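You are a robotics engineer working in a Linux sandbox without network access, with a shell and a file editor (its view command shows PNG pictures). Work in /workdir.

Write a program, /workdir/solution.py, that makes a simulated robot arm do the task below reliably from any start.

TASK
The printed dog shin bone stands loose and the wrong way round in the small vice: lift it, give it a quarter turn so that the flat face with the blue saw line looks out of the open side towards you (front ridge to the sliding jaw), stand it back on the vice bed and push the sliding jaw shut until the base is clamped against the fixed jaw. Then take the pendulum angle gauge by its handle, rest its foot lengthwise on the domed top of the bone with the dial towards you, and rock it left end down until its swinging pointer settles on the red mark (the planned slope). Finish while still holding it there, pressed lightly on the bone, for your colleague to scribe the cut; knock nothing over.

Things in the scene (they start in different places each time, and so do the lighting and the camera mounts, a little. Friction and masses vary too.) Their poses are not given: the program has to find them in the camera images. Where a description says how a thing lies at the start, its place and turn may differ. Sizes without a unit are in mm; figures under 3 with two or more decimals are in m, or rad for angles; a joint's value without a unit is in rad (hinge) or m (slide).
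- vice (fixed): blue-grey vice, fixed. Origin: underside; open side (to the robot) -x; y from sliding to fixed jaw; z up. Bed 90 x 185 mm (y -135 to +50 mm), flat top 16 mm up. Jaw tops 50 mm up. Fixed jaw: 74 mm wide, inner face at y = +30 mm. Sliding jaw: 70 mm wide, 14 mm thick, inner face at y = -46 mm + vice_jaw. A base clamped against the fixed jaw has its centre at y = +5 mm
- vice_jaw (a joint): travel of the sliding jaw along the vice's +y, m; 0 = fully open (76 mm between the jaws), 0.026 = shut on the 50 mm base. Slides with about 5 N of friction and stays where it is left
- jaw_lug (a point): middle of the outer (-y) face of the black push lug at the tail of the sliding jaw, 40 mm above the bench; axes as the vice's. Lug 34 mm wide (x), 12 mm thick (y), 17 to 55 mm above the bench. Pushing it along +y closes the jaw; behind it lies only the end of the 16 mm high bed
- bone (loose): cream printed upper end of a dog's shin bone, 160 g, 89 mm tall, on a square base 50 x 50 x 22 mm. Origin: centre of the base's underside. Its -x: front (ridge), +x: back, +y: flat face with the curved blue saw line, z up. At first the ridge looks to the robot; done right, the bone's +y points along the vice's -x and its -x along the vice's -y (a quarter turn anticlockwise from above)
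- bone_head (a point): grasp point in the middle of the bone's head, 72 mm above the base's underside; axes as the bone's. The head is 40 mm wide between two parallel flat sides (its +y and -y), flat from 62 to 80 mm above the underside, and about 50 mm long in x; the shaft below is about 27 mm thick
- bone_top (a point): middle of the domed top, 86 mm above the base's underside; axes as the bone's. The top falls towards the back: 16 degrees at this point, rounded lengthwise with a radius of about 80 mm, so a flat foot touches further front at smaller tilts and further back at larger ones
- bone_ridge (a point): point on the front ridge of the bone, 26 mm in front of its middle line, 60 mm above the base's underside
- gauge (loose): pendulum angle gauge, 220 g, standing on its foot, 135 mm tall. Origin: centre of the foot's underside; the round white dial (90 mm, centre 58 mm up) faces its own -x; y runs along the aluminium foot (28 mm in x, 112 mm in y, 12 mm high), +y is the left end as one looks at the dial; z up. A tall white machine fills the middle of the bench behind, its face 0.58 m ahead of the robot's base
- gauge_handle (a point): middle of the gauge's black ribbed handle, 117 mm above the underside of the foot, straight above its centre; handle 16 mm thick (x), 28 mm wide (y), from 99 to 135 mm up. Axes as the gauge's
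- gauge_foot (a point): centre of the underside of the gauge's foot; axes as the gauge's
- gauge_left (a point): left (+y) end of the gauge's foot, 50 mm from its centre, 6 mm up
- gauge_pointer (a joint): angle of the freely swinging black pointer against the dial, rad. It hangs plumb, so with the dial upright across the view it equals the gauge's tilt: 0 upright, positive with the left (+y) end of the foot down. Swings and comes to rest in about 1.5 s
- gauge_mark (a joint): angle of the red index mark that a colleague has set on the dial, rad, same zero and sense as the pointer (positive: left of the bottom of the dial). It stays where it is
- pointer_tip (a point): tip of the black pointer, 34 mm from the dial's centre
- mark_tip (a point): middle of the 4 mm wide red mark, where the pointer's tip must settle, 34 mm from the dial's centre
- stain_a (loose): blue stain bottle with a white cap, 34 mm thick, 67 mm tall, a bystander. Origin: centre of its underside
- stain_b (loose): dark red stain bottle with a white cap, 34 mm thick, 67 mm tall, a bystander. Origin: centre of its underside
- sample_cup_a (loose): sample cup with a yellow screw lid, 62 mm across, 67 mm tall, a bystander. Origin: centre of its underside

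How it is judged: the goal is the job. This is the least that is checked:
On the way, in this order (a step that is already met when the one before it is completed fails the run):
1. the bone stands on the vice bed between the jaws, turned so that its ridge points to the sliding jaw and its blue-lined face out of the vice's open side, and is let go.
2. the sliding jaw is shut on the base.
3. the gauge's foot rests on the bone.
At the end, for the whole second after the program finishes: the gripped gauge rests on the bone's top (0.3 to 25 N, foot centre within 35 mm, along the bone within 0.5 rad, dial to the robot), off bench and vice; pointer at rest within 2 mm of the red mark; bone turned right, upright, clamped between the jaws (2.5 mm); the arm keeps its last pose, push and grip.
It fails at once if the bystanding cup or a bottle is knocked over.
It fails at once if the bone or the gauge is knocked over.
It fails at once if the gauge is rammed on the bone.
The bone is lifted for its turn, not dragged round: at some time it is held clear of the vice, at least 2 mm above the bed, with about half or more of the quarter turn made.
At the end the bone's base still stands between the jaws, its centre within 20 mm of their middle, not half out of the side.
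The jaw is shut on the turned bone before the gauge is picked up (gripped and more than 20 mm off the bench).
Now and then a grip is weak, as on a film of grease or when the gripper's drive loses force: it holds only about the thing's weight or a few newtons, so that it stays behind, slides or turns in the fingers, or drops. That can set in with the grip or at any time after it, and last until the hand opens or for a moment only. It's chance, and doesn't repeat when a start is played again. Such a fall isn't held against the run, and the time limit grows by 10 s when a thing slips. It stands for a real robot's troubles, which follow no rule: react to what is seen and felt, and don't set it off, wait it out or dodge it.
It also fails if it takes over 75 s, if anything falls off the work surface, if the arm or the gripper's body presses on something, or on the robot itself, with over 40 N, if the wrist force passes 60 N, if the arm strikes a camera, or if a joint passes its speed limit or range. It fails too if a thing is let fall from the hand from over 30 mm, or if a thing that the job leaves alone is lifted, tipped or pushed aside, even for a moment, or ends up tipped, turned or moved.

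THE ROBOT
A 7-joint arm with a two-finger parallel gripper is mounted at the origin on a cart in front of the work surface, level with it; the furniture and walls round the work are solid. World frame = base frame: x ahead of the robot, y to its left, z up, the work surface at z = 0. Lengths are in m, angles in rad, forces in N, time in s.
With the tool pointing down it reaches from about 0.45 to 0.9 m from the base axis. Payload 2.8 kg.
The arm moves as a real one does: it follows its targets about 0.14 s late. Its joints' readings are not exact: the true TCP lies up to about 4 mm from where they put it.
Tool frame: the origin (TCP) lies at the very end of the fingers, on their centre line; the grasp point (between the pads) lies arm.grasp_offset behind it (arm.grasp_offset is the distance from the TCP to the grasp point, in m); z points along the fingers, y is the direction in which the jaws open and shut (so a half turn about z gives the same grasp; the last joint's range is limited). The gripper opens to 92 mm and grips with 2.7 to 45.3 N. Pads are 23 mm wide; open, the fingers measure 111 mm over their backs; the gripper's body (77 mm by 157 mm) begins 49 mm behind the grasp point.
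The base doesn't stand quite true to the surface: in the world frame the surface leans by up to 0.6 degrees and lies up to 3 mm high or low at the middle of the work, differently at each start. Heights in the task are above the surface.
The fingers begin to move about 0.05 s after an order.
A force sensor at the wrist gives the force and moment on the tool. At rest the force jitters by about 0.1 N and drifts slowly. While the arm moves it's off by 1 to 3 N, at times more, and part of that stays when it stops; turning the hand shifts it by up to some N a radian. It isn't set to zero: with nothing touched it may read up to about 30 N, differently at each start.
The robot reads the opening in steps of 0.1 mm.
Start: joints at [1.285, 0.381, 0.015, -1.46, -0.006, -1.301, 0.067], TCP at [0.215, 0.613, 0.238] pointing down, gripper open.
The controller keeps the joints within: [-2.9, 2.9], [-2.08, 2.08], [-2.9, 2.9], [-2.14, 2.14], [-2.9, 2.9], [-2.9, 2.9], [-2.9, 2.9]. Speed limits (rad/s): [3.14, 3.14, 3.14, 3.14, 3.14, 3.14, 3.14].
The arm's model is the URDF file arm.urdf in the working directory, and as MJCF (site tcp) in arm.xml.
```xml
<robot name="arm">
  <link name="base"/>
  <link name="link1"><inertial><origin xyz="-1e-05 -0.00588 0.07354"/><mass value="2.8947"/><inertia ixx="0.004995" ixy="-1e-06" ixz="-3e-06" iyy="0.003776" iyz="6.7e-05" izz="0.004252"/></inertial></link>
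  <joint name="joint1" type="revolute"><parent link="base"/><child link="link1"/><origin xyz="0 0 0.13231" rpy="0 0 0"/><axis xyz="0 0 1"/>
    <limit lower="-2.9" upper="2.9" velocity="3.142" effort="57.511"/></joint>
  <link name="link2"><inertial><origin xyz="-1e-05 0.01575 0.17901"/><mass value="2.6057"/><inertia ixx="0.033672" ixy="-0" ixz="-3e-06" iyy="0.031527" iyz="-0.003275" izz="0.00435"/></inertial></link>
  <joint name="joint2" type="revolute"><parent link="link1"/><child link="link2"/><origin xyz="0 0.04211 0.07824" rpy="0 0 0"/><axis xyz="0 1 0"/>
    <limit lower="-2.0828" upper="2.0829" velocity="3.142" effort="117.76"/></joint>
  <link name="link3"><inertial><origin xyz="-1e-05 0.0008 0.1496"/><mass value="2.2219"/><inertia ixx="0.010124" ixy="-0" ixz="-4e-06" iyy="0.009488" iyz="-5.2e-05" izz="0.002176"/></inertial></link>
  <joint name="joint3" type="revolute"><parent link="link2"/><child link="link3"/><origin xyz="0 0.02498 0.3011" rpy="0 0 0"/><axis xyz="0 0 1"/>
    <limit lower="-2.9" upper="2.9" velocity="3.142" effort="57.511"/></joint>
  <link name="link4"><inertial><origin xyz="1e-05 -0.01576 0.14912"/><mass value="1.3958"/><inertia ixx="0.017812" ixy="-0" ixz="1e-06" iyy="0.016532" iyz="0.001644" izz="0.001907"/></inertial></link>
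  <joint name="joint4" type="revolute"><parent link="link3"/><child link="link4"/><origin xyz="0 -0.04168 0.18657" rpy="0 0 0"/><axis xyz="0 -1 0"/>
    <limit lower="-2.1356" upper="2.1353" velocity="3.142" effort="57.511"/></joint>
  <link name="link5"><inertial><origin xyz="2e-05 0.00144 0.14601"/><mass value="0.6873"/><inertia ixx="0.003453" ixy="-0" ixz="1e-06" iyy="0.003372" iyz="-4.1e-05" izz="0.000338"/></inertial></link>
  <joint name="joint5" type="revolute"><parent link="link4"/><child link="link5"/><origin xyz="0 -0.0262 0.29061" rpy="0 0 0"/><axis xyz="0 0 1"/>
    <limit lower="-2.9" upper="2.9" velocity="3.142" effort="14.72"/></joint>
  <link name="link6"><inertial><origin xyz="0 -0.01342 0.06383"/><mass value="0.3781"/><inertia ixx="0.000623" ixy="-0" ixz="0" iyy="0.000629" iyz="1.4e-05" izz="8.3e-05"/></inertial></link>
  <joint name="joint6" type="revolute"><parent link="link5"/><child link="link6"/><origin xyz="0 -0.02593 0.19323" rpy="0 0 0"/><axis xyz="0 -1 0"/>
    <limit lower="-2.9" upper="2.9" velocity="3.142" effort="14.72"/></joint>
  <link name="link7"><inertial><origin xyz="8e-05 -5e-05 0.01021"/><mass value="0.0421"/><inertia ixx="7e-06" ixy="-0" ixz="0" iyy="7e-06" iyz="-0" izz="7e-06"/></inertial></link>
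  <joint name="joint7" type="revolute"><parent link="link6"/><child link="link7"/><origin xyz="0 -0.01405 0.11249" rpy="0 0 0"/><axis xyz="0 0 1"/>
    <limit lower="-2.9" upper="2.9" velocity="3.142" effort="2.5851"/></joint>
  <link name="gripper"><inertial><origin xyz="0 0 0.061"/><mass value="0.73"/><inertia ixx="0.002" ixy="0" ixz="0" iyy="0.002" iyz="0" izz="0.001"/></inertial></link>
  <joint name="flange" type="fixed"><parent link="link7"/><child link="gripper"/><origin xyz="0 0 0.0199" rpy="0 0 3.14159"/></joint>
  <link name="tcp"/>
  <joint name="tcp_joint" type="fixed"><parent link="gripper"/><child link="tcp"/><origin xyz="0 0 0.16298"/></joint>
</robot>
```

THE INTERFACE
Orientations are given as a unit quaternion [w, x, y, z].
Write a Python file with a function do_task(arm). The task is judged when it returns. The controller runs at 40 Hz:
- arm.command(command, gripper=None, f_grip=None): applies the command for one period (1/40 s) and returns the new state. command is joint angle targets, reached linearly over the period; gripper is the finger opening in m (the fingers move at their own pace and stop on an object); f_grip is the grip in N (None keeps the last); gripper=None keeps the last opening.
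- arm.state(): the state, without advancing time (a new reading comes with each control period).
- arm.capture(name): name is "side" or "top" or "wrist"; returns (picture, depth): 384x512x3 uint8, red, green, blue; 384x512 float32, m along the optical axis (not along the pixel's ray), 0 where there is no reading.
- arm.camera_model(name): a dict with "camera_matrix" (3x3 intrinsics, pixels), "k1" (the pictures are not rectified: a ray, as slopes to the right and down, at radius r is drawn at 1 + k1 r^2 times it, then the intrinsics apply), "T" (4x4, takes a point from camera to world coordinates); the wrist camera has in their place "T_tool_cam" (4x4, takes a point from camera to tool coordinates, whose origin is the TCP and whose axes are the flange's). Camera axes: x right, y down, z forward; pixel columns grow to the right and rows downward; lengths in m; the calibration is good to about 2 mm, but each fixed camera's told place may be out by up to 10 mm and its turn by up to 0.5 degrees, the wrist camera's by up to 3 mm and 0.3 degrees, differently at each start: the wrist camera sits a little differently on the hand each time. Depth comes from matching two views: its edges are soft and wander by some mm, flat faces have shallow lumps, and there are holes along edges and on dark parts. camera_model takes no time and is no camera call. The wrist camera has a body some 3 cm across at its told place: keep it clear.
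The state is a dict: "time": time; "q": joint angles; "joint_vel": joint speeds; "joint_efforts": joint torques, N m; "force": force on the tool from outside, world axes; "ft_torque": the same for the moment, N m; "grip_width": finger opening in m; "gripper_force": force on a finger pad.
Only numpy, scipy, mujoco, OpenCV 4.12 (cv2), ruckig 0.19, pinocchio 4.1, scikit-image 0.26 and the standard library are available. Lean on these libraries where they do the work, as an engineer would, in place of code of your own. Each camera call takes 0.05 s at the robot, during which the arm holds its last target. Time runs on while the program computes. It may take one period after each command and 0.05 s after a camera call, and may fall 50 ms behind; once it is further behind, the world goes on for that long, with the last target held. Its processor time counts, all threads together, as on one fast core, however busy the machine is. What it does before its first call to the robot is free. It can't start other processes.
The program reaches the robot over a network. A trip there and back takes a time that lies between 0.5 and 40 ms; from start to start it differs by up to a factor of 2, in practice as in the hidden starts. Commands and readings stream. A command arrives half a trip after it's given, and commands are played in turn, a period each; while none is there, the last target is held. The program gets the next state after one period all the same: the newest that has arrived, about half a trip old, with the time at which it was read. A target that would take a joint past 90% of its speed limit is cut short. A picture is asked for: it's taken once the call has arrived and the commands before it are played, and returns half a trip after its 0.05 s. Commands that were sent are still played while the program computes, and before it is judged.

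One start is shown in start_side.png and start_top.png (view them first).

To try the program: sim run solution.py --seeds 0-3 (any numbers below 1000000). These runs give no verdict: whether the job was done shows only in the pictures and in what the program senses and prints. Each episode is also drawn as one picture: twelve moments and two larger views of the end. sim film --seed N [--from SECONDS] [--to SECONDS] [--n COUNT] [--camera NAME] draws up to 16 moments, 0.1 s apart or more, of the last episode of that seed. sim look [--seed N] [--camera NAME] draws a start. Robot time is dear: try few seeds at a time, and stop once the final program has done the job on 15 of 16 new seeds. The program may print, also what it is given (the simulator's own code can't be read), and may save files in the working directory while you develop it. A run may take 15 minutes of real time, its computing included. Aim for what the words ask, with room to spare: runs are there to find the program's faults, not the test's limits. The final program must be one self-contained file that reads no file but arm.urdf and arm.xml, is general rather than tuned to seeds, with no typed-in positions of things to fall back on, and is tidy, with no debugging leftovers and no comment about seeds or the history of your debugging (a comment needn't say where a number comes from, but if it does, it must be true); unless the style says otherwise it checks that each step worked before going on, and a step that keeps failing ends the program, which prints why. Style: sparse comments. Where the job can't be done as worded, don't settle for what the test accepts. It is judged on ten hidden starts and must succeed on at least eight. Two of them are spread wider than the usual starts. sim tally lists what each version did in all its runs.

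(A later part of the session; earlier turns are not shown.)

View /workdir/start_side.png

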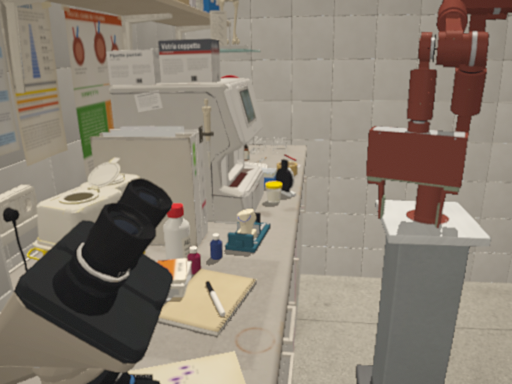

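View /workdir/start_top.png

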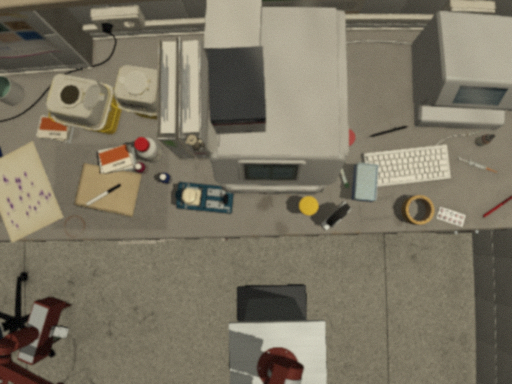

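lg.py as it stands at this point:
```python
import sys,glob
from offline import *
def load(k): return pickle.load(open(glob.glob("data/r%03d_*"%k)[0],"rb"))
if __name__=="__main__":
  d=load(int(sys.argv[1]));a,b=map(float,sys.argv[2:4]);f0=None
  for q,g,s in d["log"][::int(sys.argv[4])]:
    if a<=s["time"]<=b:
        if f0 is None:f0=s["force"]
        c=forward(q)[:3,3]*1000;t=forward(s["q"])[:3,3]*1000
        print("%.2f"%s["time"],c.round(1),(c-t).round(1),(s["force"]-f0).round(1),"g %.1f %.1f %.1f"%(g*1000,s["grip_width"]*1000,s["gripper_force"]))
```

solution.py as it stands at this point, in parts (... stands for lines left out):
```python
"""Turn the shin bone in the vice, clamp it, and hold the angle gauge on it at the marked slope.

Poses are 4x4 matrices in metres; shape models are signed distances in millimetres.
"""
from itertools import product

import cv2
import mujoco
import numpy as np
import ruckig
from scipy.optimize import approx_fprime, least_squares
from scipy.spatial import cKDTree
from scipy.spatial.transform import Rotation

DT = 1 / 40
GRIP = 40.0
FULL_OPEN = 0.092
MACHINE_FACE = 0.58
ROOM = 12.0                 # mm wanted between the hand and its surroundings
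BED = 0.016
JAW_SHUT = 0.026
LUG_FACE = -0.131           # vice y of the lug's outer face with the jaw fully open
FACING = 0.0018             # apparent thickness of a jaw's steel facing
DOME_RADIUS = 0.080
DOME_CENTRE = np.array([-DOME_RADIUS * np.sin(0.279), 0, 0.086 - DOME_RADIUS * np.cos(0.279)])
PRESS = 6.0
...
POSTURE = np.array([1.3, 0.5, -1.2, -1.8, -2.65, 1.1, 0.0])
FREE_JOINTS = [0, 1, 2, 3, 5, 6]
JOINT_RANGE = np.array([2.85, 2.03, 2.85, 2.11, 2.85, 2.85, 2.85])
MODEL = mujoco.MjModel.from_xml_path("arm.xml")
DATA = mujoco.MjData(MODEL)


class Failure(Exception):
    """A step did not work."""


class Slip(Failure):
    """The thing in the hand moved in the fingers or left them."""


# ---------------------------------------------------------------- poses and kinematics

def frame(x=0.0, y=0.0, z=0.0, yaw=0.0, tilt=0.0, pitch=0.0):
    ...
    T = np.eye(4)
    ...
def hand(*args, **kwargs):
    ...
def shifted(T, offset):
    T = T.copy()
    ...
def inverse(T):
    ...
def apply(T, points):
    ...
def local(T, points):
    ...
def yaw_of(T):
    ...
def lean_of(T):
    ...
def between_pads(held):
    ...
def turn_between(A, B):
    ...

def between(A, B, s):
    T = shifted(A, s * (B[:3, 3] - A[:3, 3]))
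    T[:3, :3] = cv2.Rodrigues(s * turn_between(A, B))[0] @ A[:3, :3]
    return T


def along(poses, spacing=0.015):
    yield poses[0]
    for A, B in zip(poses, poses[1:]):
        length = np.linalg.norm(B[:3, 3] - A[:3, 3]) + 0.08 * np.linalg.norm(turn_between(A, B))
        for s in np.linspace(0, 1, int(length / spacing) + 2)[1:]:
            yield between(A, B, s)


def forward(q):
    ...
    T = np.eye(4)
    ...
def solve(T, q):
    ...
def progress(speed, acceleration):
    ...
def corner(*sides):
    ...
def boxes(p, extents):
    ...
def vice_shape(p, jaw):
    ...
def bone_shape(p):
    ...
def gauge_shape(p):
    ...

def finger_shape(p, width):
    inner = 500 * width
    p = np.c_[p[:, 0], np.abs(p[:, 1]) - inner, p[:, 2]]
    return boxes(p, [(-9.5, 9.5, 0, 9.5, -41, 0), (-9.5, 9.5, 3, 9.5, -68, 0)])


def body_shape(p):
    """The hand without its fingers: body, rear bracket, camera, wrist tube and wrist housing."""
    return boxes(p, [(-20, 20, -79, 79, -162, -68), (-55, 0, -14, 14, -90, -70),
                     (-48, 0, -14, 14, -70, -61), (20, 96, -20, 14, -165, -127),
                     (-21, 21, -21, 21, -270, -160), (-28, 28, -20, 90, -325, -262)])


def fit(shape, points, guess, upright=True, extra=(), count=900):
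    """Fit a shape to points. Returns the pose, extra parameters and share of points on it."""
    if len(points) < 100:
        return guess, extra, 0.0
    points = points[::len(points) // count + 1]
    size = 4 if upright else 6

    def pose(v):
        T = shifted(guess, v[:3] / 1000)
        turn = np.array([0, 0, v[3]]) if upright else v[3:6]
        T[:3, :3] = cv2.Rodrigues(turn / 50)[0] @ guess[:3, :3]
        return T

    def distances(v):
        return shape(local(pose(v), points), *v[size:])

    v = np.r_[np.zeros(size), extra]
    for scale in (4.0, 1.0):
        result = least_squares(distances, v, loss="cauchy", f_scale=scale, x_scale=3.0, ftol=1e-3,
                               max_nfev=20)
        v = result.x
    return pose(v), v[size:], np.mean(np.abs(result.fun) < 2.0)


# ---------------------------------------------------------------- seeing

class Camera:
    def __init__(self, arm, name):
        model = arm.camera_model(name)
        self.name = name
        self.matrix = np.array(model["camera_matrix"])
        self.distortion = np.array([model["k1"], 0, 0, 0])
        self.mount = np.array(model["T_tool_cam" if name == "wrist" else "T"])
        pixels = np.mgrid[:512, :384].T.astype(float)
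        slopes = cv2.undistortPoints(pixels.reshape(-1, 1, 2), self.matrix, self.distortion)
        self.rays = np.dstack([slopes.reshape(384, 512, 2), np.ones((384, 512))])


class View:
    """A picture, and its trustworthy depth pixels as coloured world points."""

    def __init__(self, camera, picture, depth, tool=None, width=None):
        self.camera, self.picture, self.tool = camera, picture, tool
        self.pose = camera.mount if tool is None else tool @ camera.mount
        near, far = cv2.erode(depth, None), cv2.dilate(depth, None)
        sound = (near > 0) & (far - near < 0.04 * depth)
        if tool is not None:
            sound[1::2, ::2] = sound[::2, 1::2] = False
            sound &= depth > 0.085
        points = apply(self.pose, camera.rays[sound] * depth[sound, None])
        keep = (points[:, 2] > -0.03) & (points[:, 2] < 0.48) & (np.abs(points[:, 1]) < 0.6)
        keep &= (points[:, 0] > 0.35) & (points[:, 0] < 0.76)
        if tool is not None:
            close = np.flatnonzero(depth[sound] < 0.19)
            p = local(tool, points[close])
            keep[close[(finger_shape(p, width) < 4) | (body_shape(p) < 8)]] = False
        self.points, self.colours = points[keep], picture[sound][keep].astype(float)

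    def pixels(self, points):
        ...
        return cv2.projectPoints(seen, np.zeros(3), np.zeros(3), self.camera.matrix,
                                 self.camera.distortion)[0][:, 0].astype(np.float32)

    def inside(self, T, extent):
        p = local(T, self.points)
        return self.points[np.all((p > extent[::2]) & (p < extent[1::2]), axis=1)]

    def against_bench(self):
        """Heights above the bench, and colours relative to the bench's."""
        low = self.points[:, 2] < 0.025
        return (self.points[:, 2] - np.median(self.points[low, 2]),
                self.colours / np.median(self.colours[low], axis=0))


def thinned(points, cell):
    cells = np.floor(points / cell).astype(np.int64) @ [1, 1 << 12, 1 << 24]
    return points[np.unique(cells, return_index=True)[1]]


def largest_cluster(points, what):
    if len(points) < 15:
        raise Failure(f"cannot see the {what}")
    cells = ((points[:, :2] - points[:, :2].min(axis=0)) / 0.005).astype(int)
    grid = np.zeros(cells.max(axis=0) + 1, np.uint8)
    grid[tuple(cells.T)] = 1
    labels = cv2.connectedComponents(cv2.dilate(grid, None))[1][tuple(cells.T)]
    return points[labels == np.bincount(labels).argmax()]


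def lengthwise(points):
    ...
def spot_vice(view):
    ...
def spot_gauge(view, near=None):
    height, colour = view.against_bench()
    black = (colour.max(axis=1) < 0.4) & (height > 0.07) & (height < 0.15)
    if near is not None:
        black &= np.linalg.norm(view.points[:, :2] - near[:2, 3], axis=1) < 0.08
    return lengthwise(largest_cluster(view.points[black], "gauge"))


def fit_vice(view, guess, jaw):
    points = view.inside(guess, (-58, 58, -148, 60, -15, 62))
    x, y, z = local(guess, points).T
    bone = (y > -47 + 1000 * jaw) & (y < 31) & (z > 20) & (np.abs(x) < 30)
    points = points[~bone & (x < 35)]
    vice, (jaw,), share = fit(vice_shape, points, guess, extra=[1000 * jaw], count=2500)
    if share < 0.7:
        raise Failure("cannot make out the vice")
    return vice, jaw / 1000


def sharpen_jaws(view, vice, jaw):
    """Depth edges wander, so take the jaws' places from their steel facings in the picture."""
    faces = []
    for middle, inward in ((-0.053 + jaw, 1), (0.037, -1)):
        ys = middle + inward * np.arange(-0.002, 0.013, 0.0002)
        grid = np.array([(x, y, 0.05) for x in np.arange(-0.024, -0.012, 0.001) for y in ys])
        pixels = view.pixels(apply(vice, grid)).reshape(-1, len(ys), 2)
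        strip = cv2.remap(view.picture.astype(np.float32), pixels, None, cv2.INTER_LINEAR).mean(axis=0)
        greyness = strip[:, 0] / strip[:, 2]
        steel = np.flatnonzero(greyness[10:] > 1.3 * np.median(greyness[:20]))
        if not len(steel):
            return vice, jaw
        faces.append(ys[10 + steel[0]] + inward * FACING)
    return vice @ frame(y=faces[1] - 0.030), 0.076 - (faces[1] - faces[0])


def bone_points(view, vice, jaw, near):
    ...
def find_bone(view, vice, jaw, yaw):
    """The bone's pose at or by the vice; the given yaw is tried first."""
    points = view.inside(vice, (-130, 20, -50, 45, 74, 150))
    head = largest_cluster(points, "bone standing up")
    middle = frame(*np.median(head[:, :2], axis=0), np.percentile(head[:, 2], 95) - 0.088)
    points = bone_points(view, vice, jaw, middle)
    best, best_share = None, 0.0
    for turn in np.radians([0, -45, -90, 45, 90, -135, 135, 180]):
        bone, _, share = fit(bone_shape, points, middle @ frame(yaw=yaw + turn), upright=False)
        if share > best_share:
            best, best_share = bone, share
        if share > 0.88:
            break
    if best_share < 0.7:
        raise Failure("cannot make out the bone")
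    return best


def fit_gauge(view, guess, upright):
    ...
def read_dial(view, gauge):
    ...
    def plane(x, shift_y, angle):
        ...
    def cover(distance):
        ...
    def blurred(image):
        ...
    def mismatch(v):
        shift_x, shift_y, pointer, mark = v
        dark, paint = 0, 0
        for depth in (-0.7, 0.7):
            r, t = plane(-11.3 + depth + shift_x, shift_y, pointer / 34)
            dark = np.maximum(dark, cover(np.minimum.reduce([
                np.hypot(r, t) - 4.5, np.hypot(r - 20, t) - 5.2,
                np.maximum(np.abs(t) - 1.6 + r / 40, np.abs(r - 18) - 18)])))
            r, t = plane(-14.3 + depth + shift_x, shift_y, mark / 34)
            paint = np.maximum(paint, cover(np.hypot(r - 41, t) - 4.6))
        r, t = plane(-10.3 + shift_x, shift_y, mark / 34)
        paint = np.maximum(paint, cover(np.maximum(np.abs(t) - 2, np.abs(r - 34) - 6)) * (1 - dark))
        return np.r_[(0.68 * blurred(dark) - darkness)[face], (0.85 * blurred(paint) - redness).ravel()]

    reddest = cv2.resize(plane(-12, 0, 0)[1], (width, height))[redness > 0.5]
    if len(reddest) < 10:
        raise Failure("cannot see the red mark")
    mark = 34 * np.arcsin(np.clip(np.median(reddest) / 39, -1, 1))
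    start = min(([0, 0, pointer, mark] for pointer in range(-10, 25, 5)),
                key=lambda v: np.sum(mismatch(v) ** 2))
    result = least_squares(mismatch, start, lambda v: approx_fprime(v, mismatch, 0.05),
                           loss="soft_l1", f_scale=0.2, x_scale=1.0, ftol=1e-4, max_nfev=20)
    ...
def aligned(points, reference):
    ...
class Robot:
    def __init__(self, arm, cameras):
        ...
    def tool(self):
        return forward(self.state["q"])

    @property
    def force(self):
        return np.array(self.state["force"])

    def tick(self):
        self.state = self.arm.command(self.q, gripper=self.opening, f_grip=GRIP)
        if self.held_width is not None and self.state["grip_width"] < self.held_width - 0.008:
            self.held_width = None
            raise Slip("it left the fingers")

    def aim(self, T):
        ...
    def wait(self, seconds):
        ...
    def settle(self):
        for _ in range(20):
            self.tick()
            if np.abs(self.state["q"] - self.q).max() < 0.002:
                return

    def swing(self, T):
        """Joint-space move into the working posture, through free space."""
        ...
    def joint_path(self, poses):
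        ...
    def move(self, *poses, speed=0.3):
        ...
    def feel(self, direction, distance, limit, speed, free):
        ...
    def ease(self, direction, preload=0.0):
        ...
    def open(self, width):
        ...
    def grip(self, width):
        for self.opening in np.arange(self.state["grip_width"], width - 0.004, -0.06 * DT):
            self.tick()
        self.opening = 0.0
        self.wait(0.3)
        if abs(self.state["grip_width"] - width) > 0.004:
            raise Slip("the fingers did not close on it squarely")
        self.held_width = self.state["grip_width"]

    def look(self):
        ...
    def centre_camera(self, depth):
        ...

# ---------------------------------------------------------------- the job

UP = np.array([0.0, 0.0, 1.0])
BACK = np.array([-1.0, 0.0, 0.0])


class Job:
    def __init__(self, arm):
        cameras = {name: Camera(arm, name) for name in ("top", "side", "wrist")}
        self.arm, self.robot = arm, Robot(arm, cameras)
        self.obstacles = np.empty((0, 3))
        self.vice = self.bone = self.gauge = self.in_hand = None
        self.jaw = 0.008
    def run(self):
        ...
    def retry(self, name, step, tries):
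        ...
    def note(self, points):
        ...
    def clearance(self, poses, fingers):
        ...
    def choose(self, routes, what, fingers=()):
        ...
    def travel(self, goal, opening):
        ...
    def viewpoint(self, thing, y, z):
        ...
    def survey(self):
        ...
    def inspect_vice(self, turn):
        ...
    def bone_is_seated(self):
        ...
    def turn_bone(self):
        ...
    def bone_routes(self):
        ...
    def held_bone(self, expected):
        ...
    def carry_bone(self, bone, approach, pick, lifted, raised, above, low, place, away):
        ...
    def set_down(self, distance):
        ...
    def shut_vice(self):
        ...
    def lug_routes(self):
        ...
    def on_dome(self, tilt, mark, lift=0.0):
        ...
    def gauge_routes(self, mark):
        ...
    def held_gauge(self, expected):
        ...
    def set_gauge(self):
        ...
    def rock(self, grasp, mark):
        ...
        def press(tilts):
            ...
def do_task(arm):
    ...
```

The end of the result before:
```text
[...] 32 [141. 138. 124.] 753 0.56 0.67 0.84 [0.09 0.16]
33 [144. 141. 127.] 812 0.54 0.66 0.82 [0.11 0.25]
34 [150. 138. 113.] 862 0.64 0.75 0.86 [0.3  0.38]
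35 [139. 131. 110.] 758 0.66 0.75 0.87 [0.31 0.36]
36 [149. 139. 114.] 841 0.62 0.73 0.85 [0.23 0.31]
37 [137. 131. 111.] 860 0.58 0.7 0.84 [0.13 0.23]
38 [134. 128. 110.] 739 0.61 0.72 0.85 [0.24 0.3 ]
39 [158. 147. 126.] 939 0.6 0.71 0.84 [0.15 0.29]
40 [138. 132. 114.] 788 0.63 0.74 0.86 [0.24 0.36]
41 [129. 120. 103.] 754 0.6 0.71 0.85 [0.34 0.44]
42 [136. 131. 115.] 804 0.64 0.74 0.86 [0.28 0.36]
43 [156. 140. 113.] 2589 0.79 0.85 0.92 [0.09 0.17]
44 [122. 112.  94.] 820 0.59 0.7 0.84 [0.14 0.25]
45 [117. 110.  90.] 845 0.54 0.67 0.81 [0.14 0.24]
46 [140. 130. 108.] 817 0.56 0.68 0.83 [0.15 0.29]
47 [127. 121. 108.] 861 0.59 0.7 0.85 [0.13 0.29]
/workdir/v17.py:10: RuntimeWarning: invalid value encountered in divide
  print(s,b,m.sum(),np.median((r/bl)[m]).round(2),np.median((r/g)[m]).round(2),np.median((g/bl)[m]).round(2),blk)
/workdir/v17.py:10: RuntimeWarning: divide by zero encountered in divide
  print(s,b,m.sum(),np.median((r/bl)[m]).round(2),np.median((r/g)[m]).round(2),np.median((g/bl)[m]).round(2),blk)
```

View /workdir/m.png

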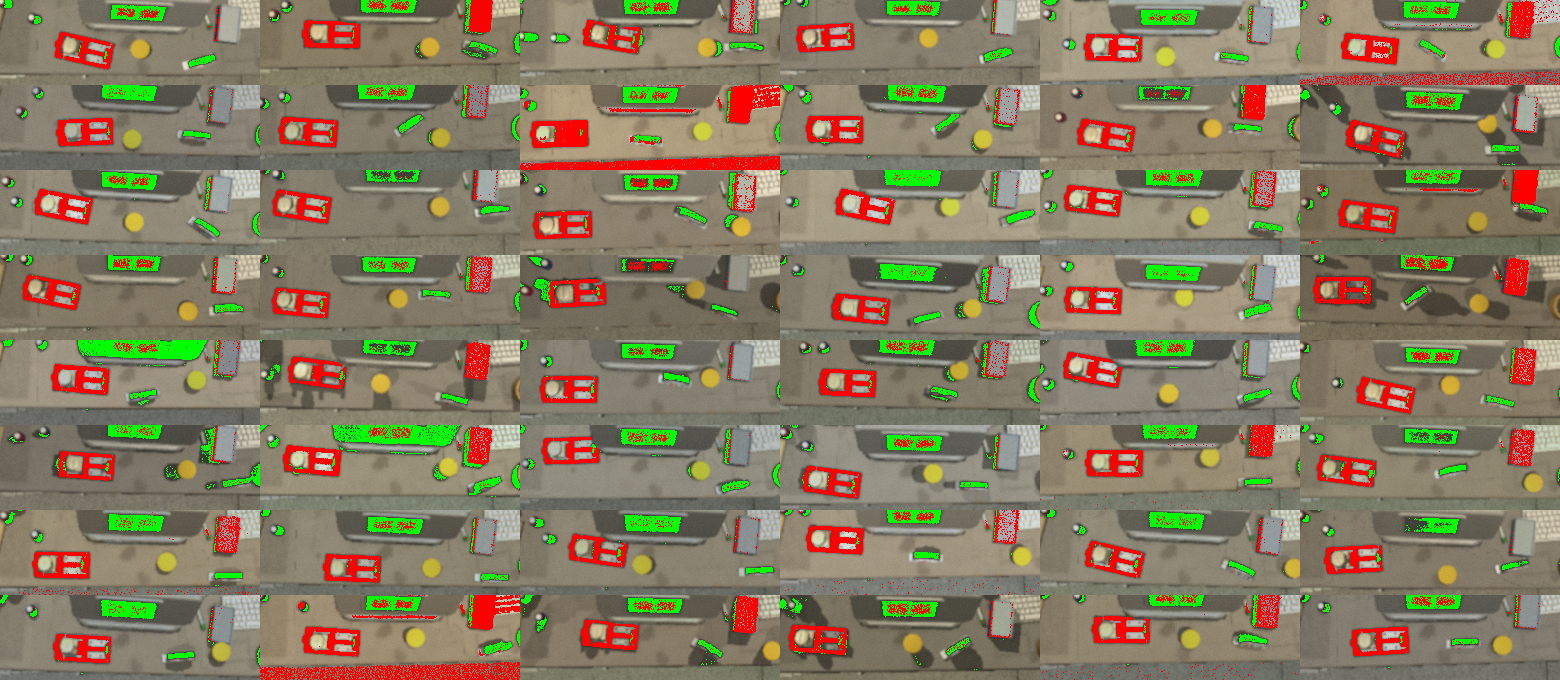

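```bash
cd /workdir; python - <<'E'
s=open("solution.py").read()
def rep(a,b):
    global s
    assert s.count(a)==1,a
    s=s.replace(a,b)
def cut(a,b,new):
    global s
    i=s.index(a);j=s.index(b,i) if b else len(s);s=s[:i]+new+s[j:]
cut("    def against_bench(","def thinned",'''    def heights(self):
        """Heights of the points above the plane of the bench."""
        basis, z = np.c_[self.points[:, :2], np.ones(len(self.points))], self.points[:, 2]
        height = z - np.median(z[z < 0.025])
        for band in (0.008, 0.004):
            bench = np.abs(height) < band
            height = z - basis @ np.linalg.lstsq(basis[bench], z[bench], rcond=None)[0]
        return height


''')
rep("self.points, self.colours = points[keep], picture[sound][keep].astype(float)","self.points = points[keep]")
rep("as coloured world points","as world points")
cut("def largest_cluster","def fit_vice",'''def spot(view, shape, extent, peak, what, near=None):
    """Rough pose of an upright thing, by matching its relief to the heights seen.

    The extent (x0, x1, y0, y1) frames the relief; the peak is its height over its origin.
    """
    cell = 0.004
    height = 1000 * view.heights()
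    origin = view.points[:, :2].min(axis=0) - 0.2
    cells = np.round((view.points[:, :2] - origin) / cell).astype(int)
    relief = np.full(cells.max(axis=0) + 50, np.nan, np.float32)
    np.fmax.at(relief, tuple(cells.T), height)
    places = np.argwhere(cv2.dilate(np.uint8(np.abs(relief - peak) < 18), None))
    if near is not None:
        places = places[np.linalg.norm(origin + cell * places - near[:2, 3], axis=1) < 0.09]
    if not len(places):
        raise Failure(f"cannot see the {what} standing")

    step = np.sqrt((extent[1] - extent[0]) * (extent[3] - extent[2]) / 250)
    columns = np.mgrid[extent[0]:extent[1]:step, extent[2]:extent[3]:step, 0:140:2.0]
    solid = shape(columns.reshape(3, -1).T).reshape(columns.shape[1:]) <= 0
    expected = np.float32((columns[2] * solid).max(axis=2).ravel())
    outline = columns[..., 0].reshape(3, -1).T / 1000
    best_cost = 0.62
    best = None
    for yaw in np.arange(-0.91, 0.92, 0.07):
        offsets = np.round(apply(frame(yaw=yaw), outline)[:, :2] / cell).astype(int)
        stride = [relief.shape[1], 1]
        seen = relief.ravel()[(places @ stride)[:, None] + offsets @ stride]
        cost = np.nan_to_num(np.minimum(np.abs(seen - expected) / 20, 1), nan=0.6).mean(axis=1)
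        if cost.min() < best_cost:
            best_cost, best = cost.min(), frame(*(origin + cell * places[cost.argmin()]), yaw=yaw)
    print("  spot", what, round(float(best_cost), 2))
    if best is None:
        raise Failure(f"cannot see the {what} standing")
    best[2, 3] = np.median(view.points[:, 2] - height / 1000)
    return best


def spot_vice(view, near=None):
    def loaded(p):
        return np.minimum(vice_shape(p, 9), bone_shape(p - [0, -3, 16]))
    return spot(view, loaded, (-58, 58, -148, 62), 100, "vice", near)


def spot_gauge(view, near=None):
    return spot(view, gauge_shape, (-21, 23, -62, 64), 130, "gauge", near)


''')
rep('''        steel = np.flatnonzero(greyness[10:] > 1.3 * np.median(greyness[:20]))
        if not len(steel):
            return vice, jaw
        faces.append(ys[10 + steel[0]] + inward * FACING)''','''        greyness = greyness[10:] / np.median(greyness[:20])
        if greyness.max() < 1.15:
            return vice, jaw
        steel = np.argmax(greyness > min(1.3, (1 + greyness.max()) / 2))
        faces.append(ys[10 + steel] + inward * FACING)''')
rep('''    points = view.inside(vice, (-130, 20, -50, 45, 74, 150))
    head = largest_cluster(points, "bone standing up")
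''','''    head = view.inside(vice, (-130, 20, -50, 45, 74, 150))
    if len(head) < 100:
        raise Failure("cannot see the bone standing")
''')
rep('''        return np.r_[(0.68 * blurred(dark) - darkness)[face], (0.85 * blurred(paint) - redness).ravel()]
''','''        pairs = (blurred(dark)[face], darkness[face]), (blurred(paint).ravel(), redness.ravel())
        return np.concatenate([drawn * (drawn @ real) / (drawn @ drawn + 1e-6) - real
                               for drawn, real in pairs])
''')
rep('''[redness > 0.5]
    if len(reddest) < 10:''','''[redness > 0.6 * redness.max()]
    if redness.max() < 0.25:''')
rep("ROOM = 12.0 ","ROOM = 10.0 ")
rep('''        if self.held_width is not None and self.state["grip_width"] < self.held_width - 0.008:
            self.held_width = None
            raise Slip("it left the fingers")
''','''        if self.holding and self.state["grip_width"] < self.held_width - 0.008:
            self.held_width = None
            raise Failure("it fell from the fingers")
''')
rep('''    def tick(self):''','''    @property
    def holding(self):
        return self.held_width is not None

    @property
    def grip_is_weak(self):
        return self.state["gripper_force"] < 0.5 * GRIP

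    def tick(self):''')
cut('''class Slip''','''# -----''','')
rep('''        if abs(self.state["grip_width"] - width) > 0.004:
            raise Slip("the fingers did not close on it squarely")
''','''        for _ in range(20):
            if self.state["grip_width"] < width + 0.003:
                break
            self.tick()
        if abs(self.state["grip_width"] - width) > 0.004:
            raise Failure("the fingers did not close on it squarely")
''')
cut("class Job:",None,'''def slid(before, after):
    """Whether a thing has moved in the fingers between two looks."""
    return (abs(after[2, 3] - before[2, 3]) > 0.003
            or np.linalg.norm(turn_between(before, after)) > 0.08)


class Job:
    def __init__(self, arm):
        cameras = {name: Camera(arm, name) for name in ("top", "side", "wrist")}
        self.arm, self.robot = arm, Robot(arm, cameras)
        self.obstacles = np.empty((0, 3))
        self.fixed_views = []
        self.vice = self.bone = self.gauge = None
        self.jaw = JAW_SHUT / 3
        self.held = None            # pose of the gripped thing in the tool frame
        self.mark = self.tilt = self.free = None

    def run(self):
        self.retry("finding the vice and the gauge", self.survey, 3)
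        self.robot.swing(hand(0.27, self.vice[1, 3] + 0.15, 0.33, pitch=0.1))
        self.retry("mapping the bench", self.map_bench, 3)
        self.retry("turning the bone", self.turn_bone, 4)
        self.retry("shutting the vice", self.shut_vice, 3)
        self.retry("setting the gauge", self.set_gauge, 4)

    def retry(self, name, step, tries):
        for _ in range(tries):
            try:
                return step()
            except Failure as failure:
                reason = failure
                print(f"{self.robot.state['time']:.1f} s, {name}: {reason}")
        raise Failure(f"{name} failed {tries} times: {reason}")

    # Keeping clear

    def note(self, points):
        points = thinned(points[(points[:, 2] > 0.04) & (points[:, 0] < 0.72)], 0.006)
        company = cKDTree(points).query(points, k=5)[0][:, -1]
        self.obstacles = thinned(np.vstack([points[company < 0.012], self.obstacles]), 0.006)

    def clearance(self, poses, fingers, floor):
        """Least distance in mm from the hand to what has been seen; gives up below the floor."""
        least = ROOM
        for T in chain(poses, along(poses, 0.012)):
            p = local(T, self.obstacles[np.abs(self.obstacles[:, 1] - T[1, 3]) < 0.22])
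            p = p[(np.abs(p[:, 0] - 20) < 90) & (np.abs(p[:, 1]) < 102) & (p[:, 2] < 15)]
            if len(p):
                least = min(least, boxes(p, BODY + fingers).min())
            if least < floor:
                break
        return least

    def choose(self, routes, what, fingers=()):
        """The first reachable route with enough room, or else the roomiest."""
        best, best_room = None, -4.0
        for route in routes:
            room = self.clearance(route, fingers, best_room + 0.5)
            if room >= best_room + 0.5 and self.robot.joint_path(along(route, 0.04)) is not None:
                best, best_room = route, room
                if room > ROOM - 0.5:
                    break
        if best is None:
            raise Failure(f"no room to {what}")
        if best_room < 9.5: print("  room", what, round(best_room, 1), len(best))
        return best

    def travel(self, goal, opening):
        """Move the empty hand to the goal, high or by the open side of the bench if need be."""
        robot = self.robot
        start = robot.target
        top = max(start[2, 3], goal[2, 3])
        routes = [[start, goal]]
        for back, rise in product((0, 0.03, 0.06, 0.09), (0, 0.03, 0.08)):
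            out, into = (shifted(T, back * BACK + (top + rise - T[2, 3]) * UP) for T in (start, goal))
            routes += [[start, out, goal], [start, into, goal], [start, out, into, goal]]
        span = 500 * max(opening, robot.opening) + 10
        route = self.choose(routes, "move", ((-12, 12, -span, span, -68, 0),))
        robot.opening = opening
        robot.move(*route[1:])

    def look_at(self, thing, height):
        """Take a view of a thing from in front of it."""
        yaw = yaw_of(thing)
        x, y, _ = thing[:3, 3] - 0.05 * np.array([np.cos(yaw), np.sin(yaw), 0])
        x = min(x, MACHINE_FACE - 0.09)
        options = product((0, 0.03, 0.06), (0.12, 0.0), (0, -0.03, 0.02))
        viewpoints = ([hand(x + dx, y, height + dz, yaw, pitch=pitch)] for dz, pitch, dx in options)
        self.travel(self.choose(viewpoints, "look")[0], FULL_OPEN)
        view = self.robot.look()
        self.note(view.points)
        return view

    # Finding things

    def survey(self):
        cameras = self.robot.cameras
        self.fixed_views = [View(cameras[name], *self.arm.capture(name)) for name in ("top", "side")]
        self.vice, self.gauge = spot_vice(self.fixed_views[0]), spot_gauge(self.fixed_views[0])
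        self.robot.centre_camera(self.arm.capture("wrist")[1])

    def map_bench(self):
        self.robot.move(hand(MACHINE_FACE - 0.14, min(self.vice[1, 3], 0.24), 0.34, pitch=0.35))
        view = self.robot.look()
        self.vice, self.jaw = fit_vice(view, spot_vice(view, self.vice), self.jaw)
        seen = thinned(view.points, 0.003)
        self.note(np.vstack([seen] + [aligned(fixed.points, seen) for fixed in self.fixed_views]))

    def inspect_vice(self, turn):
        view = self.look_at(self.vice, 0.15)
        self.vice, self.jaw = sharpen_jaws(view, *fit_vice(view, self.vice, self.jaw))
        self.bone = find_bone(view, self.vice, self.jaw, yaw_of(self.vice) + turn)
        B = inverse(self.vice) @ self.bone; print("  vice", self.robot.state["time"], self.vice[:3, 3].round(4), round(yaw_of(self.vice), 3), round(self.jaw, 4), "bone", B[:3, 3].round(4), round(yaw_of(B), 3), round(lean_of(B), 3))

    def bone_is_seated(self):
        bone = inverse(self.vice) @ self.bone
        return (abs(yaw_of(bone) - np.pi / 2) < 0.12 and lean_of(bone) < 0.08
                and abs(bone[0, 3]) < 0.014 and -0.026 < bone[1, 3] < 0.01
                and abs(bone[2, 3] - BED) < 0.004)

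    # Handling

    def pick_up(self, thing, pick, width, look):
        """Grip a thing, lift it a little and check that it has come along."""
        robot = self.robot
        robot.move(pick, speed=0.12)
        robot.settle()
        self.held = inverse(pick) @ thing
        robot.grip(width)
        if robot.grip_is_weak:
            raise Failure("the grip is weak")
        robot.move(shifted(pick, 0.008 * UP), speed=0.1)
        if look():
            raise Failure("it slid in the fingers")

    def put_down(self, place):
        """Stand the gripped thing at a pose, feeling for the last few millimetres."""
        robot = self.robot
        robot.move(shifted(place @ inverse(self.held), 0.004 * UP), speed=0.12)
        robot.settle()
        robot.feel(-UP, 0.012, 3.0, 0.012, robot.wait(0.1))
        robot.ease(-UP)

    # The bone

    def turn_bone(self):
        if self.bone is None:
            self.inspect_vice(0.0)
        if self.bone_is_seated():
            return
        if lean_of(self.bone) > 0.7:
            raise Failure("the bone has fallen over")
        route = self.choose(self.bone_routes(), "turn the bone")
        bone, self.bone = self.bone, None
        self.carry_bone(bone, *route)
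        self.inspect_vice(np.pi / 2)
        if not self.bone_is_seated():
            raise Failure("the bone does not stand right")

    def bone_routes(self):
        """The turn is made above the jaws, and further out in front when the machine is close."""
        outward, leftward = -self.vice[:3, 0], self.vice[:3, 1]
        y = max((self.jaw - 0.016) / 2, -0.001)
        for front, inset, pitch, height in product((0, 0.015, 0.03, 0.045, 0.06, 0.085), (0, 0.007),
                                                   (0, -0.07, 0.1, -0.14), (0.070, 0.075)):
            grasp = frame(-0.002, 0, height) @ hand(pitch=pitch) @ frame(z=self.arm.grasp_offset)
            pick = self.bone @ grasp
            place = self.vice @ frame(-inset, y, BED, np.pi / 2) @ grasp
            above = shifted(place, front * outward + 0.044 * UP)
            raised = shifted(pick, front * outward)
            raised[2, 3] = max(above[2, 3], pick[2, 3] + 0.012)
            approach = self.bone @ shifted(grasp, [-min(front, 0.05), 0, 0.045])
            away = shifted(place, min(front, 0.05) * leftward + 0.045 * UP)
            yield [approach, pick, raised, above, place, away]

    def bone_slid(self):
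        view = self.robot.look()
        guess = view.tool @ self.held
        points = bone_points(view, self.vice, self.jaw, guess)
        bone, _, share = fit(bone_shape, points, guess, upright=False)
        if share < 0.6:
            raise Failure("cannot make out the bone in the fingers")
        before, self.held = self.held, between_pads(inverse(view.tool) @ bone)
        if slid(before, self.held) or share < 0.9: print("  held", round(share, 2), ((self.held - before)[:3, 3] * 1000).round(1), turn_between(before, self.held).round(3))
        return slid(before, self.held)

    def carry_bone(self, bone, approach, pick, raised, above, place, away):
        robot = self.robot
        seat = place @ inverse(pick) @ bone
        rest, retreat = bone, approach
        self.travel(approach, 0.075)
        try:
            self.pick_up(bone, pick, 0.040, self.bone_slid)
            robot.move(raised, speed=0.15)
            if self.bone_slid() or robot.grip_is_weak:
                raise Failure("the bone slid in the fingers")
            robot.move(above, speed=0.15)
            rest, retreat = seat, away
            if self.bone_slid():
                robot.move(shifted(seat @ inverse(self.held), (above - place)[:3, 3]), speed=0.15)
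        finally:
            try:
                if robot.holding:
                    if np.linalg.norm(turn_between(robot.target, retreat)) > 0.5:
                        robot.move(raised, speed=0.15)
                    self.put_down(rest)
            finally:
                robot.open(0.070)
                turned = np.linalg.norm(turn_between(robot.target, retreat)) > 0.5
                if robot.target[2, 3] < retreat[2, 3] - 0.005 and not turned:
                    robot.move(retreat, speed=0.15)

    # The vice

    def shut_vice(self):
        robot = self.robot
        over, behind, _ = self.choose(self.lug_routes(), "push the jaw", ((-10, 10, -23, 23, -68, -22),))
        push = self.vice[:3, 1]
        self.travel(over, 0.027)
        robot.move(behind, speed=0.1)
        robot.settle()
        firm = robot.feel(push, JAW_SHUT - self.jaw + 0.04, 18.0, 0.025, robot.wait(0.1))
        robot.wait(0.15)
        robot.ease(push, -0.006)
        robot.wait(0.15)
        robot.move(shifted(robot.target, (over - behind)[:3, 3]), speed=0.15)
        self.jaw = JAW_SHUT
        self.inspect_vice(np.pi / 2)
        if not self.bone_is_seated():
            raise Failure("the bone has shifted")
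        if not firm or self.jaw < JAW_SHUT - 0.0018:
            raise Failure("the jaw is not shut")

    def lug_routes(self):
        """One finger goes behind the lug and pushes; the other rides in front of it."""
        for height, x, tilt, pitch in product((0.041, 0.046), (0, -0.007, -0.013),
                                              (-0.14, -0.05, -0.25), (0, 0.1, 0.18, 0.24, 0.3)):
            behind = self.vice @ hand(x, LUG_FACE + self.jaw + 0.0085, height, 0, tilt, pitch)
            yield [shifted(behind, 0.032 * UP - 0.02 * pitch * self.vice[:3, 0]), behind,
                   shifted(behind, (JAW_SHUT - self.jaw + 0.008) * self.vice[:3, 1])]

    # The gauge

    def set_gauge(self):
        if not self.robot.holding:
            self.fetch_gauge()
        try:
            self.rest_gauge()
            self.rock_to_mark()
        except Failure:
            if self.robot.holding:
                self.robot.move(shifted(self.robot.target, 0.012 * UP), speed=0.05)
            raise

    def on_dome(self, tilt, lift=0.0):
        """The gauge rolled to a tilt on the dome, so that at the mark it touches with its middle."""
        pivot = frame(*apply(self.bone, DOME_CENTRE), yaw_of(self.vice), tilt)
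        return pivot @ frame(0, DOME_RADIUS * (self.mark - tilt), DOME_RADIUS + lift)

    def gauge_routes(self):
        hover, final = self.on_dome(0, 0.02), self.on_dome(self.mark + 0.03)
        for front, pitch in product((0, 0.015, 0.03, 0.045, 0.06), (0.24, 0.18, 0.3, 0.12, 0.06, 0)):
            grasp = frame(z=0.120) @ hand(pitch=pitch) @ frame(z=self.arm.grasp_offset)
            approach = self.gauge @ shifted(grasp, [-0.01 - front / 2, 0, 0.042])
            raised = shifted(self.gauge, front * BACK)
            raised[2, 3] = hover[2, 3]
            across = shifted(hover, front * BACK)
            yield [approach] + [T @ grasp for T in (self.gauge, raised, across, hover, final)]

    def look_at_gauge(self):
        """A view of the gripped gauge, and its pose there."""
        view = self.robot.look()
        for slide in (0, -0.008, 0.008, -0.016):
            gauge = fit_gauge(view, view.tool @ self.held @ frame(z=slide), upright=False)
            if gauge is not None:
                return view, gauge
        raise Failure("cannot make out the gauge in the fingers")

    def gauge_slid(self):
        view, gauge = self.look_at_gauge()
        before, self.held = self.held, between_pads(inverse(view.tool) @ gauge)
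        if slid(before, self.held): print("  heldg", ((self.held - before)[:3, 3] * 1000).round(1), turn_between(before, self.held).round(3))
        return slid(before, self.held)

    def fetch_gauge(self):
        robot = self.robot
        view = self.look_at(self.gauge, 0.18)
        gauge = fit_gauge(view, spot_gauge(view, self.gauge), upright=True)
        if gauge is None:
            raise Failure("cannot make out the gauge")
        self.gauge, self.mark = gauge, read_dial(view, gauge)[1]
        print("  gauge", robot.state["time"], gauge[:3, 3].round(4), round(yaw_of(gauge), 3), np.degrees(self.mark).round(2))
        approach, pick, raised, across, hover, _ = self.choose(self.gauge_routes(), "take the gauge")
        self.travel(approach, 0.06)
        try:
            self.pick_up(gauge, pick, 0.028, self.gauge_slid)
        except Failure:
            if robot.holding:
                self.put_down(gauge)
            robot.open(0.06)
            robot.move(approach, speed=0.15)
            raise
        try:
            robot.move(raised, across, hover, speed=0.25)
        except Failure:
            if not robot.holding:
                self.gauge = frame(*robot.tool[:2, 3], yaw=yaw_of(robot.tool @ self.held))
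            raise

    def rest_gauge(self):
        robot = self.robot
        if self.gauge_slid():
            robot.move(self.on_dome(0, 0.015) @ inverse(self.held), speed=0.1)
        robot.move(self.on_dome(0, 0.005) @ inverse(self.held), speed=0.06)
        robot.settle()
        self.free, self.tilt = robot.wait(0.15), 0.0
        if not robot.feel(-UP, 0.025, 2.0, 0.009, self.free):
            raise Failure("the gauge's foot did not meet the bone")
        print("  touch", robot.state["time"], round(self.lift() * 1000, 1))

    def lift(self):
        """Height of the plane of the gauge's foot above the dome, going by the joint readings."""
        gauge = self.robot.tool @ self.held
        return (gauge[:3, 3] - apply(self.bone, DOME_CENTRE)) @ gauge[:3, 2] - DOME_RADIUS

    def roll(self, tilt, press, dwell):
        """Roll the gauge to a tilt under a light press. Stops early if the grip gives way."""
        robot = self.robot
        start, span = self.tilt, max(abs(tilt - self.tilt), 1e-3)
        floor = self.lift() - 0.004
        for s in progress(0.14 / span, 0.3 / span) + [1.0] * round(dwell / DT):
            self.tilt = start + s * (tilt - start)
            # The servos integrate, so the force holds when the target is where the hand already is.
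            lead = np.clip(2e-4 * ((robot.force - self.free)[2] - press), -0.001, 0.002)
            robot.aim(self.on_dome(self.tilt, self.lift() + lead) @ inverse(self.held))
            if press == PRESS and (robot.grip_is_weak or self.lift() < floor):
                return False
        return True

    def grip_afresh(self):
        """Let the bone carry the gauge, caged by the loosened fingers, and take a new grip."""
        robot = self.robot
        print(f"{robot.state['time']:.1f} s: the gauge slid in the fingers; gripping it again")
        self.gauge_slid()
        self.roll(0.12, 2.5, 0.3)
        self.gauge_slid()
        handle = inverse(self.held)[2, 3]
        robot.open(0.035)
        robot.move(shifted(robot.target, (0.109 - handle) * UP), speed=0.05)
        self.held = self.held @ frame(z=handle - 0.109)
        robot.settle()
        robot.grip(0.028)
        self.gauge_slid()

    def rock_to_mark(self):
        robot = self.robot
        tilt = self.mark
        for _ in range(6):
            if not self.roll(tilt, PRESS, 0.9):
                self.grip_afresh()
                continue
            robot.wait(0.4)
            errors, pushes = [], []
            for _ in range(2):
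                view, gauge = self.look_at_gauge()
                pointer, mark = read_dial(view, gauge)
                errors.append(mark - pointer)
                pushes.append((robot.wait(0.1) - self.free)[2])
                print("  dial", robot.state["time"], np.degrees([tilt, pointer, mark]).round(2), round(pushes[-1], 1), round(self.lift() * 1000, 1))
            if robot.grip_is_weak or slid(self.held, between_pads(inverse(view.tool) @ gauge)):
                self.grip_afresh()
            elif (max(np.abs(errors)) < 0.02 and np.ptp(errors) < 0.01
                  and 3.5 < pushes[1] < 11 and np.ptp(pushes) < 1):
                return
            else:
                tilt += 0.7 * np.mean(errors)
        raise Failure("the pointer does not settle on the mark")


def do_task(arm):
    try:
        Job(arm).run()
        print("Done: the gauge rests on the clamped bone with its pointer on the mark.")
    except Failure as failure:
        print(f"Stopped: {failure}")
''')
cut("def body_shape","def fit(",'''# The hand without its fingers: body, rear bracket, camera, wrist tube and wrist housing.
BODY = ((-20, 20, -79, 79, -162, -68), (-55, 0, -14, 14, -90, -70), (-48, 0, -14, 14, -70, -61),
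        (20, 96, -20, 14, -165, -127), (-21, 21, -21, 21, -270, -160), (-28, 28, -20, 90, -325, -262))


''')
rep("body_shape(p) < 8","boxes(p, BODY) < 8")
rep("def along(poses, spacing=0.015):","def along(poses, spacing):")
rep("import product","import chain, product")
open("solution.py","w").write(s)
E
cat > v18.py <<'E'
from lg import *
P=lambda T:((T[:3,3]*1000).round(),round(float(yaw_of(T)),2))
for k in range(2,int(sys.argv[1])):
  d=load(k);cams={n:Camera(A(d["m"]),n) for n in d["m"]}
  W=[(c,s) for n,c,s in d["shots"] if n=="wrist"]
  R=Robot.__new__(Robot);R.cameras=cams;R.state=W[0][1];R.centre_camera(W[0][0][1])
  V=[View(cams["wrist"],*c,forward(s["q"]),s["grip_width"]) for c,s in W]
  top=View(cams["top"],*d["shots"][0][1]);v=tm(spot_vice,top);g=tm(spot_gauge,top);print(k,P(v),P(g))
  v=tm(spot_vice,V[1],v);print(P(v),P(fit_vice(V[1],v,.009)[0]))
  for w in V:
    if np.linalg.norm(w.tool[:2,3]-g[:2,3])<.1 and w.tool[2,3]>.17:
        g=tm(spot_gauge,w,g);G=fit_gauge(w,g,True);print(P(g),P(G),np.degrees(read_dial(w,G)))
  # rival places: mask the real thing
  for f,T in((spot_vice,v),(spot_gauge,g)):
    t=View(cams["top"],*d["shots"][0][1]);t.points=t.points[np.linalg.norm(t.points[:,:2]-T[:2,3],axis=1)>.06]
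    try: print("    rival",P(f(t)))
    except Failure as e: print("    no rival")
E
OMP_NUM_THREADS=1 python v18.py 6
```

```text
  spot vice 0.29
   [spot_vice 37 ms]  spot gauge 0.43
   [spot_gauge 23 ms]2 (array([532., 216.,   8.]), -0.28) (array([ 484., -212.,    8.]), 0.21)
  spot vice 0.26
   [spot_vice 22 ms](array([519., 210.,   5.]), -0.21) (array([522., 209.,   5.]), -0.21)
  spot gauge 0.28
   [spot_gauge 16 ms](array([ 478., -210.,    3.]), 0.28) (array([ 480., -207.,    3.]), 0.31) [ 0.141 13.529]
  spot vice 0.59
    rival (array([ 472., -196.,    8.]), -0.91)
  spot gauge 0.57
    rival (array([708., 400.,   8.]), -0.49)
  spot vice 0.27
   [spot_vice 39 ms]  spot gauge 0.43
   [spot_gauge 23 ms]3 (array([531., 312.,   1.]), -0.0) (array([551., -92.,   1.]), 0.42)
  spot vice 0.22
   [spot_vice 21 ms](array([516., 308.,   1.]), -0.0) (array([517., 313.,   1.]), 0.0)
  spot vice 0.6
    rival (array([751., 392.,   1.]), 0.7)
  spot gauge 0.58
    rival (array([711., 404.,   1.]), -0.21)
  spot vice 0.37
   [spot_vice 34 ms]  spot gauge 0.42
   [spot_gauge 19 ms]4 (array([570., 240.,   1.]), -0.21) (array([ 494., -324.,    1.]), 0.07)
  spot vice 0.32
   [spot_vice 21 ms](array([555., 229.,   2.]), -0.14) (array([558., 227.,   1.]), -0.14)
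  spot gauge 0.29
   [spot_gauge 14 ms](array([ 484., -332.,    4.]), -0.0) (array([ 485., -331.,    4.]), 0.05) [-0.57   9.859]
  spot vice 0.58
    rival (array([ 486., -336.,    1.]), 0.56)
  spot gauge 0.6
    rival (array([710., 404.,   1.]), -0.35)
  spot vice 0.36
   [spot_vice 34 ms]  spot gauge 0.4
   [spot_gauge 18 ms]5 (array([558., 180.,   5.]), -0.21) (array([ 506., -292.,    5.]), -0.07)
  spot vice 0.31
   [spot_vice 22 ms](array([546., 173.,   3.]), -0.21) (array([551., 176.,   2.]), -0.19)
  spot gauge 0.3
   [spot_gauge 14 ms](array([ 495., -296.,   -1.]), -0.0) (array([ 496., -294.,   -1.]), -0.02) [ 0.833 15.207]
  spot vice 0.57
    rival (array([586., 140.,   5.]), -0.7)
  spot gauge 0.56
    rival (array([702., 408.,   5.]), -0.56)
```

```bash
cd /workdir; cat > v19.py <<'E'
from lg import *
import io,contextlib
src=open("solution.py").read()
tops=[]
for k in range(2,6):
  d=load(k);tops.append((d["m"],d["shots"][0][1]))
d=pickle.load(open(sorted(glob.glob("data/p1*"))[0],"rb"));tops.append(({"top":d["top_m"]},d["top"]))
for name,reps in dict(base=[],nan=[("nan=0.6","nan=0.8")],allpx=[("sound = (near > 0) & (far - near < 0.04 * depth)","sound = depth>0")],both=[("nan=0.6","nan=0.8"),("sound = (near > 0) & (far - near < 0.04 * depth)","sound = depth>0")]).items():
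  s=src.replace("best_cost = 0.62","best_cost=.99").replace('print("  spot", what, round(float(best_cost), 2))','print(round(float(best_cost), 2),end=" ")')
  for a,b in reps:s=s.replace(a,b)
  G={};exec(s,G);print(name)
  for m,c in tops:
    cam=G["Camera"](A(m),"top")
    for f in("spot_vice","spot_gauge"):
      t=G["View"](cam,*c);T=G[f](t);t.points=t.points[np.linalg.norm(t.points[:,:2]-T[:2,3],axis=1)>.06];U=G[f](t);print((T[:2,3]*1000).round(),round(yaw_of(T),2),(U[:2,3]*1000).round(),end=" | ")
    print()
E
OMP_NUM_THREADS=1 python v19.py
```

```text
base
0.29 0.59 [532. 216.] -0.28 [ 472. -196.] | 0.43 0.57 [ 484. -212.] 0.21 [708. 400.] | 
0.27 0.6 [531. 312.] -0.0 [751. 392.] | 0.43 0.58 [551. -92.] 0.42 [711. 404.] | 
0.37 0.58 [570. 240.] -0.21 [ 486. -336.] | 0.42 0.6 [ 494. -324.] 0.07 [710. 404.] | 
0.36 0.59 [558. 180.] -0.21 [738. 388.] | 0.4 0.56 [ 506. -292.] -0.07 [702. 408.] | 
0.34 0.6 [535. 244.] -0.0 [739. 404.] | 0.46 0.58 [ 479. -292.] -0.49 [695. 424.] | 
nan
0.31 0.65 [532. 216.] -0.28 [ 496. -208.] | 0.53 0.64 [ 488. -208.] 0.42 [708. 400.] | 
0.29 0.67 [531. 312.] -0.0 [535. -80.] | 0.48 0.65 [551. -92.] 0.42 [711. 400.] | 
0.38 0.64 [570. 240.] -0.21 [ 486. -336.] | 0.52 0.65 [ 494. -324.] 0.07 [698. 392.] | 
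0.38 0.65 [558. 180.] -0.21 [ 514. -264.] | 0.5 0.62 [ 510. -292.] 0.07 [706. 404.] | 
0.36 0.65 [535. 244.] -0.0 [ 495. -260.] | 0.53 0.62 [ 475. -292.] -0.49 [687. 408.] | 
allpx
0.28 0.57 [532. 216.] -0.28 [ 732. -260.] | 0.46 0.6 [ 484. -212.] 0.21 [708. 400.] | 
0.28 0.57 [531. 316.] -0.0 [ 743. -248.] | 0.47 0.59 [551. -92.] 0.49 [711. 400.] | 
0.37 0.56 [569. 240.] -0.14 [ 761. -232.] | 0.46 0.56 [ 489. -324.] -0.07 [ 729. -224.] | 
0.36 0.57 [564. 180.] -0.28 [ 764. -256.] | 0.43 0.57 [ 504. -292.] -0.21 [708. 404.] | 
0.35 0.61 [537. 244.] -0.07 [ 465. -312.] | 0.46 0.54 [ 477. -288.] -0.49 [ 617. -204.] | 
both
0.29 0.63 [532. 216.] -0.28 [ 500. -216.] | 0.51 0.64 [ 484. -212.] 0.21 [708. 396.] | 
0.29 0.67 [531. 316.] -0.0 [523. -68.] | 0.48 0.64 [551. -92.] 0.49 [711. 400.] | 
0.38 0.63 [569. 240.] -0.14 [ 505. -332.] | 0.5 0.63 [ 489. -324.] -0.07 [709. 408.] | 
0.37 0.64 [560. 180.] -0.21 [ 516. -272.] | 0.47 0.61 [ 504. -292.] -0.21 [708. 404.] | 
0.36 0.64 [537. 244.] -0.07 [ 501. -272.] | 0.5 0.63 [ 477. -288.] -0.49 [689. 412.] |
```

```bash
cd /workdir; python - <<'E'
s=open("v19.py").read()
a=s.index("dict(base");b=s.index(".items()")
s=s[:a]+'''dict(wide=[("(-21, 23, -62, 64)","(-33, 36, -66, 70)")],cap=[("expected) / 20","expected) / 35")],both=[("(-21, 23, -62, 64)","(-33, 36, -66, 70)"),("expected) / 20","expected) / 35")])'''+s[b:]
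open("v19.py","w").write(s)
E
OMP_NUM_THREADS=1 python v19.py
```

```text
wide
0.29 0.59 [532. 216.] -0.28 [ 472. -196.] | 0.32 0.51 [ 484. -212.] 0.21 [696. 300.] | 
0.27 0.6 [531. 312.] -0.0 [751. 392.] | 0.39 0.54 [547. -96.] 0.28 [703. 384.] | 
0.37 0.58 [570. 240.] -0.21 [ 486. -336.] | 0.31 0.52 [ 490. -324.] -0.0 [698. 392.] | 
0.36 0.59 [558. 180.] -0.21 [738. 388.] | 0.3 0.48 [ 502. -292.] -0.07 [698. 392.] | 
0.34 0.6 [535. 244.] -0.0 [739. 404.] | 0.35 0.49 [ 479. -292.] -0.14 [687. 404.] | 
cap
0.2 0.47 [532. 216.] -0.28 [ 496. -192.] | 0.39 0.51 [ 484. -212.] 0.21 [708. 400.] | 
0.2 0.51 [531. 316.] -0.0 [527. -68.] | 0.37 0.51 [551. -92.] 0.42 [711. 400.] | 
0.27 0.47 [574. 240.] -0.35 [ 486. -336.] | 0.37 0.53 [ 494. -324.] 0.07 [710. 404.] | 
0.28 0.48 [558. 180.] -0.21 [ 514. -264.] | 0.36 0.5 [ 506. -292.] -0.07 [706. 404.] | 
0.24 0.47 [539. 244.] -0.14 [ 495. -264.] | 0.39 0.5 [ 479. -292.] -0.42 [695. 412.] | 
both
0.2 0.47 [532. 216.] -0.28 [ 496. -192.] | 0.27 0.46 [ 484. -212.] 0.21 [700. 388.] | 
0.2 0.51 [531. 316.] -0.0 [527. -68.] | 0.34 0.48 [547. -96.] 0.28 [703. 388.] | 
0.27 0.47 [574. 240.] -0.35 [ 486. -336.] | 0.25 0.46 [ 490. -324.] -0.0 [702. 396.] | 
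0.28 0.48 [558. 180.] -0.21 [ 514. -264.] | 0.25 0.43 [ 502. -296.] -0.0 [698. 392.] | 
0.24 0.47 [539. 244.] -0.14 [ 495. -264.] | 0.28 0.45 [ 479. -292.] -0.28 [687. 404.] |
```

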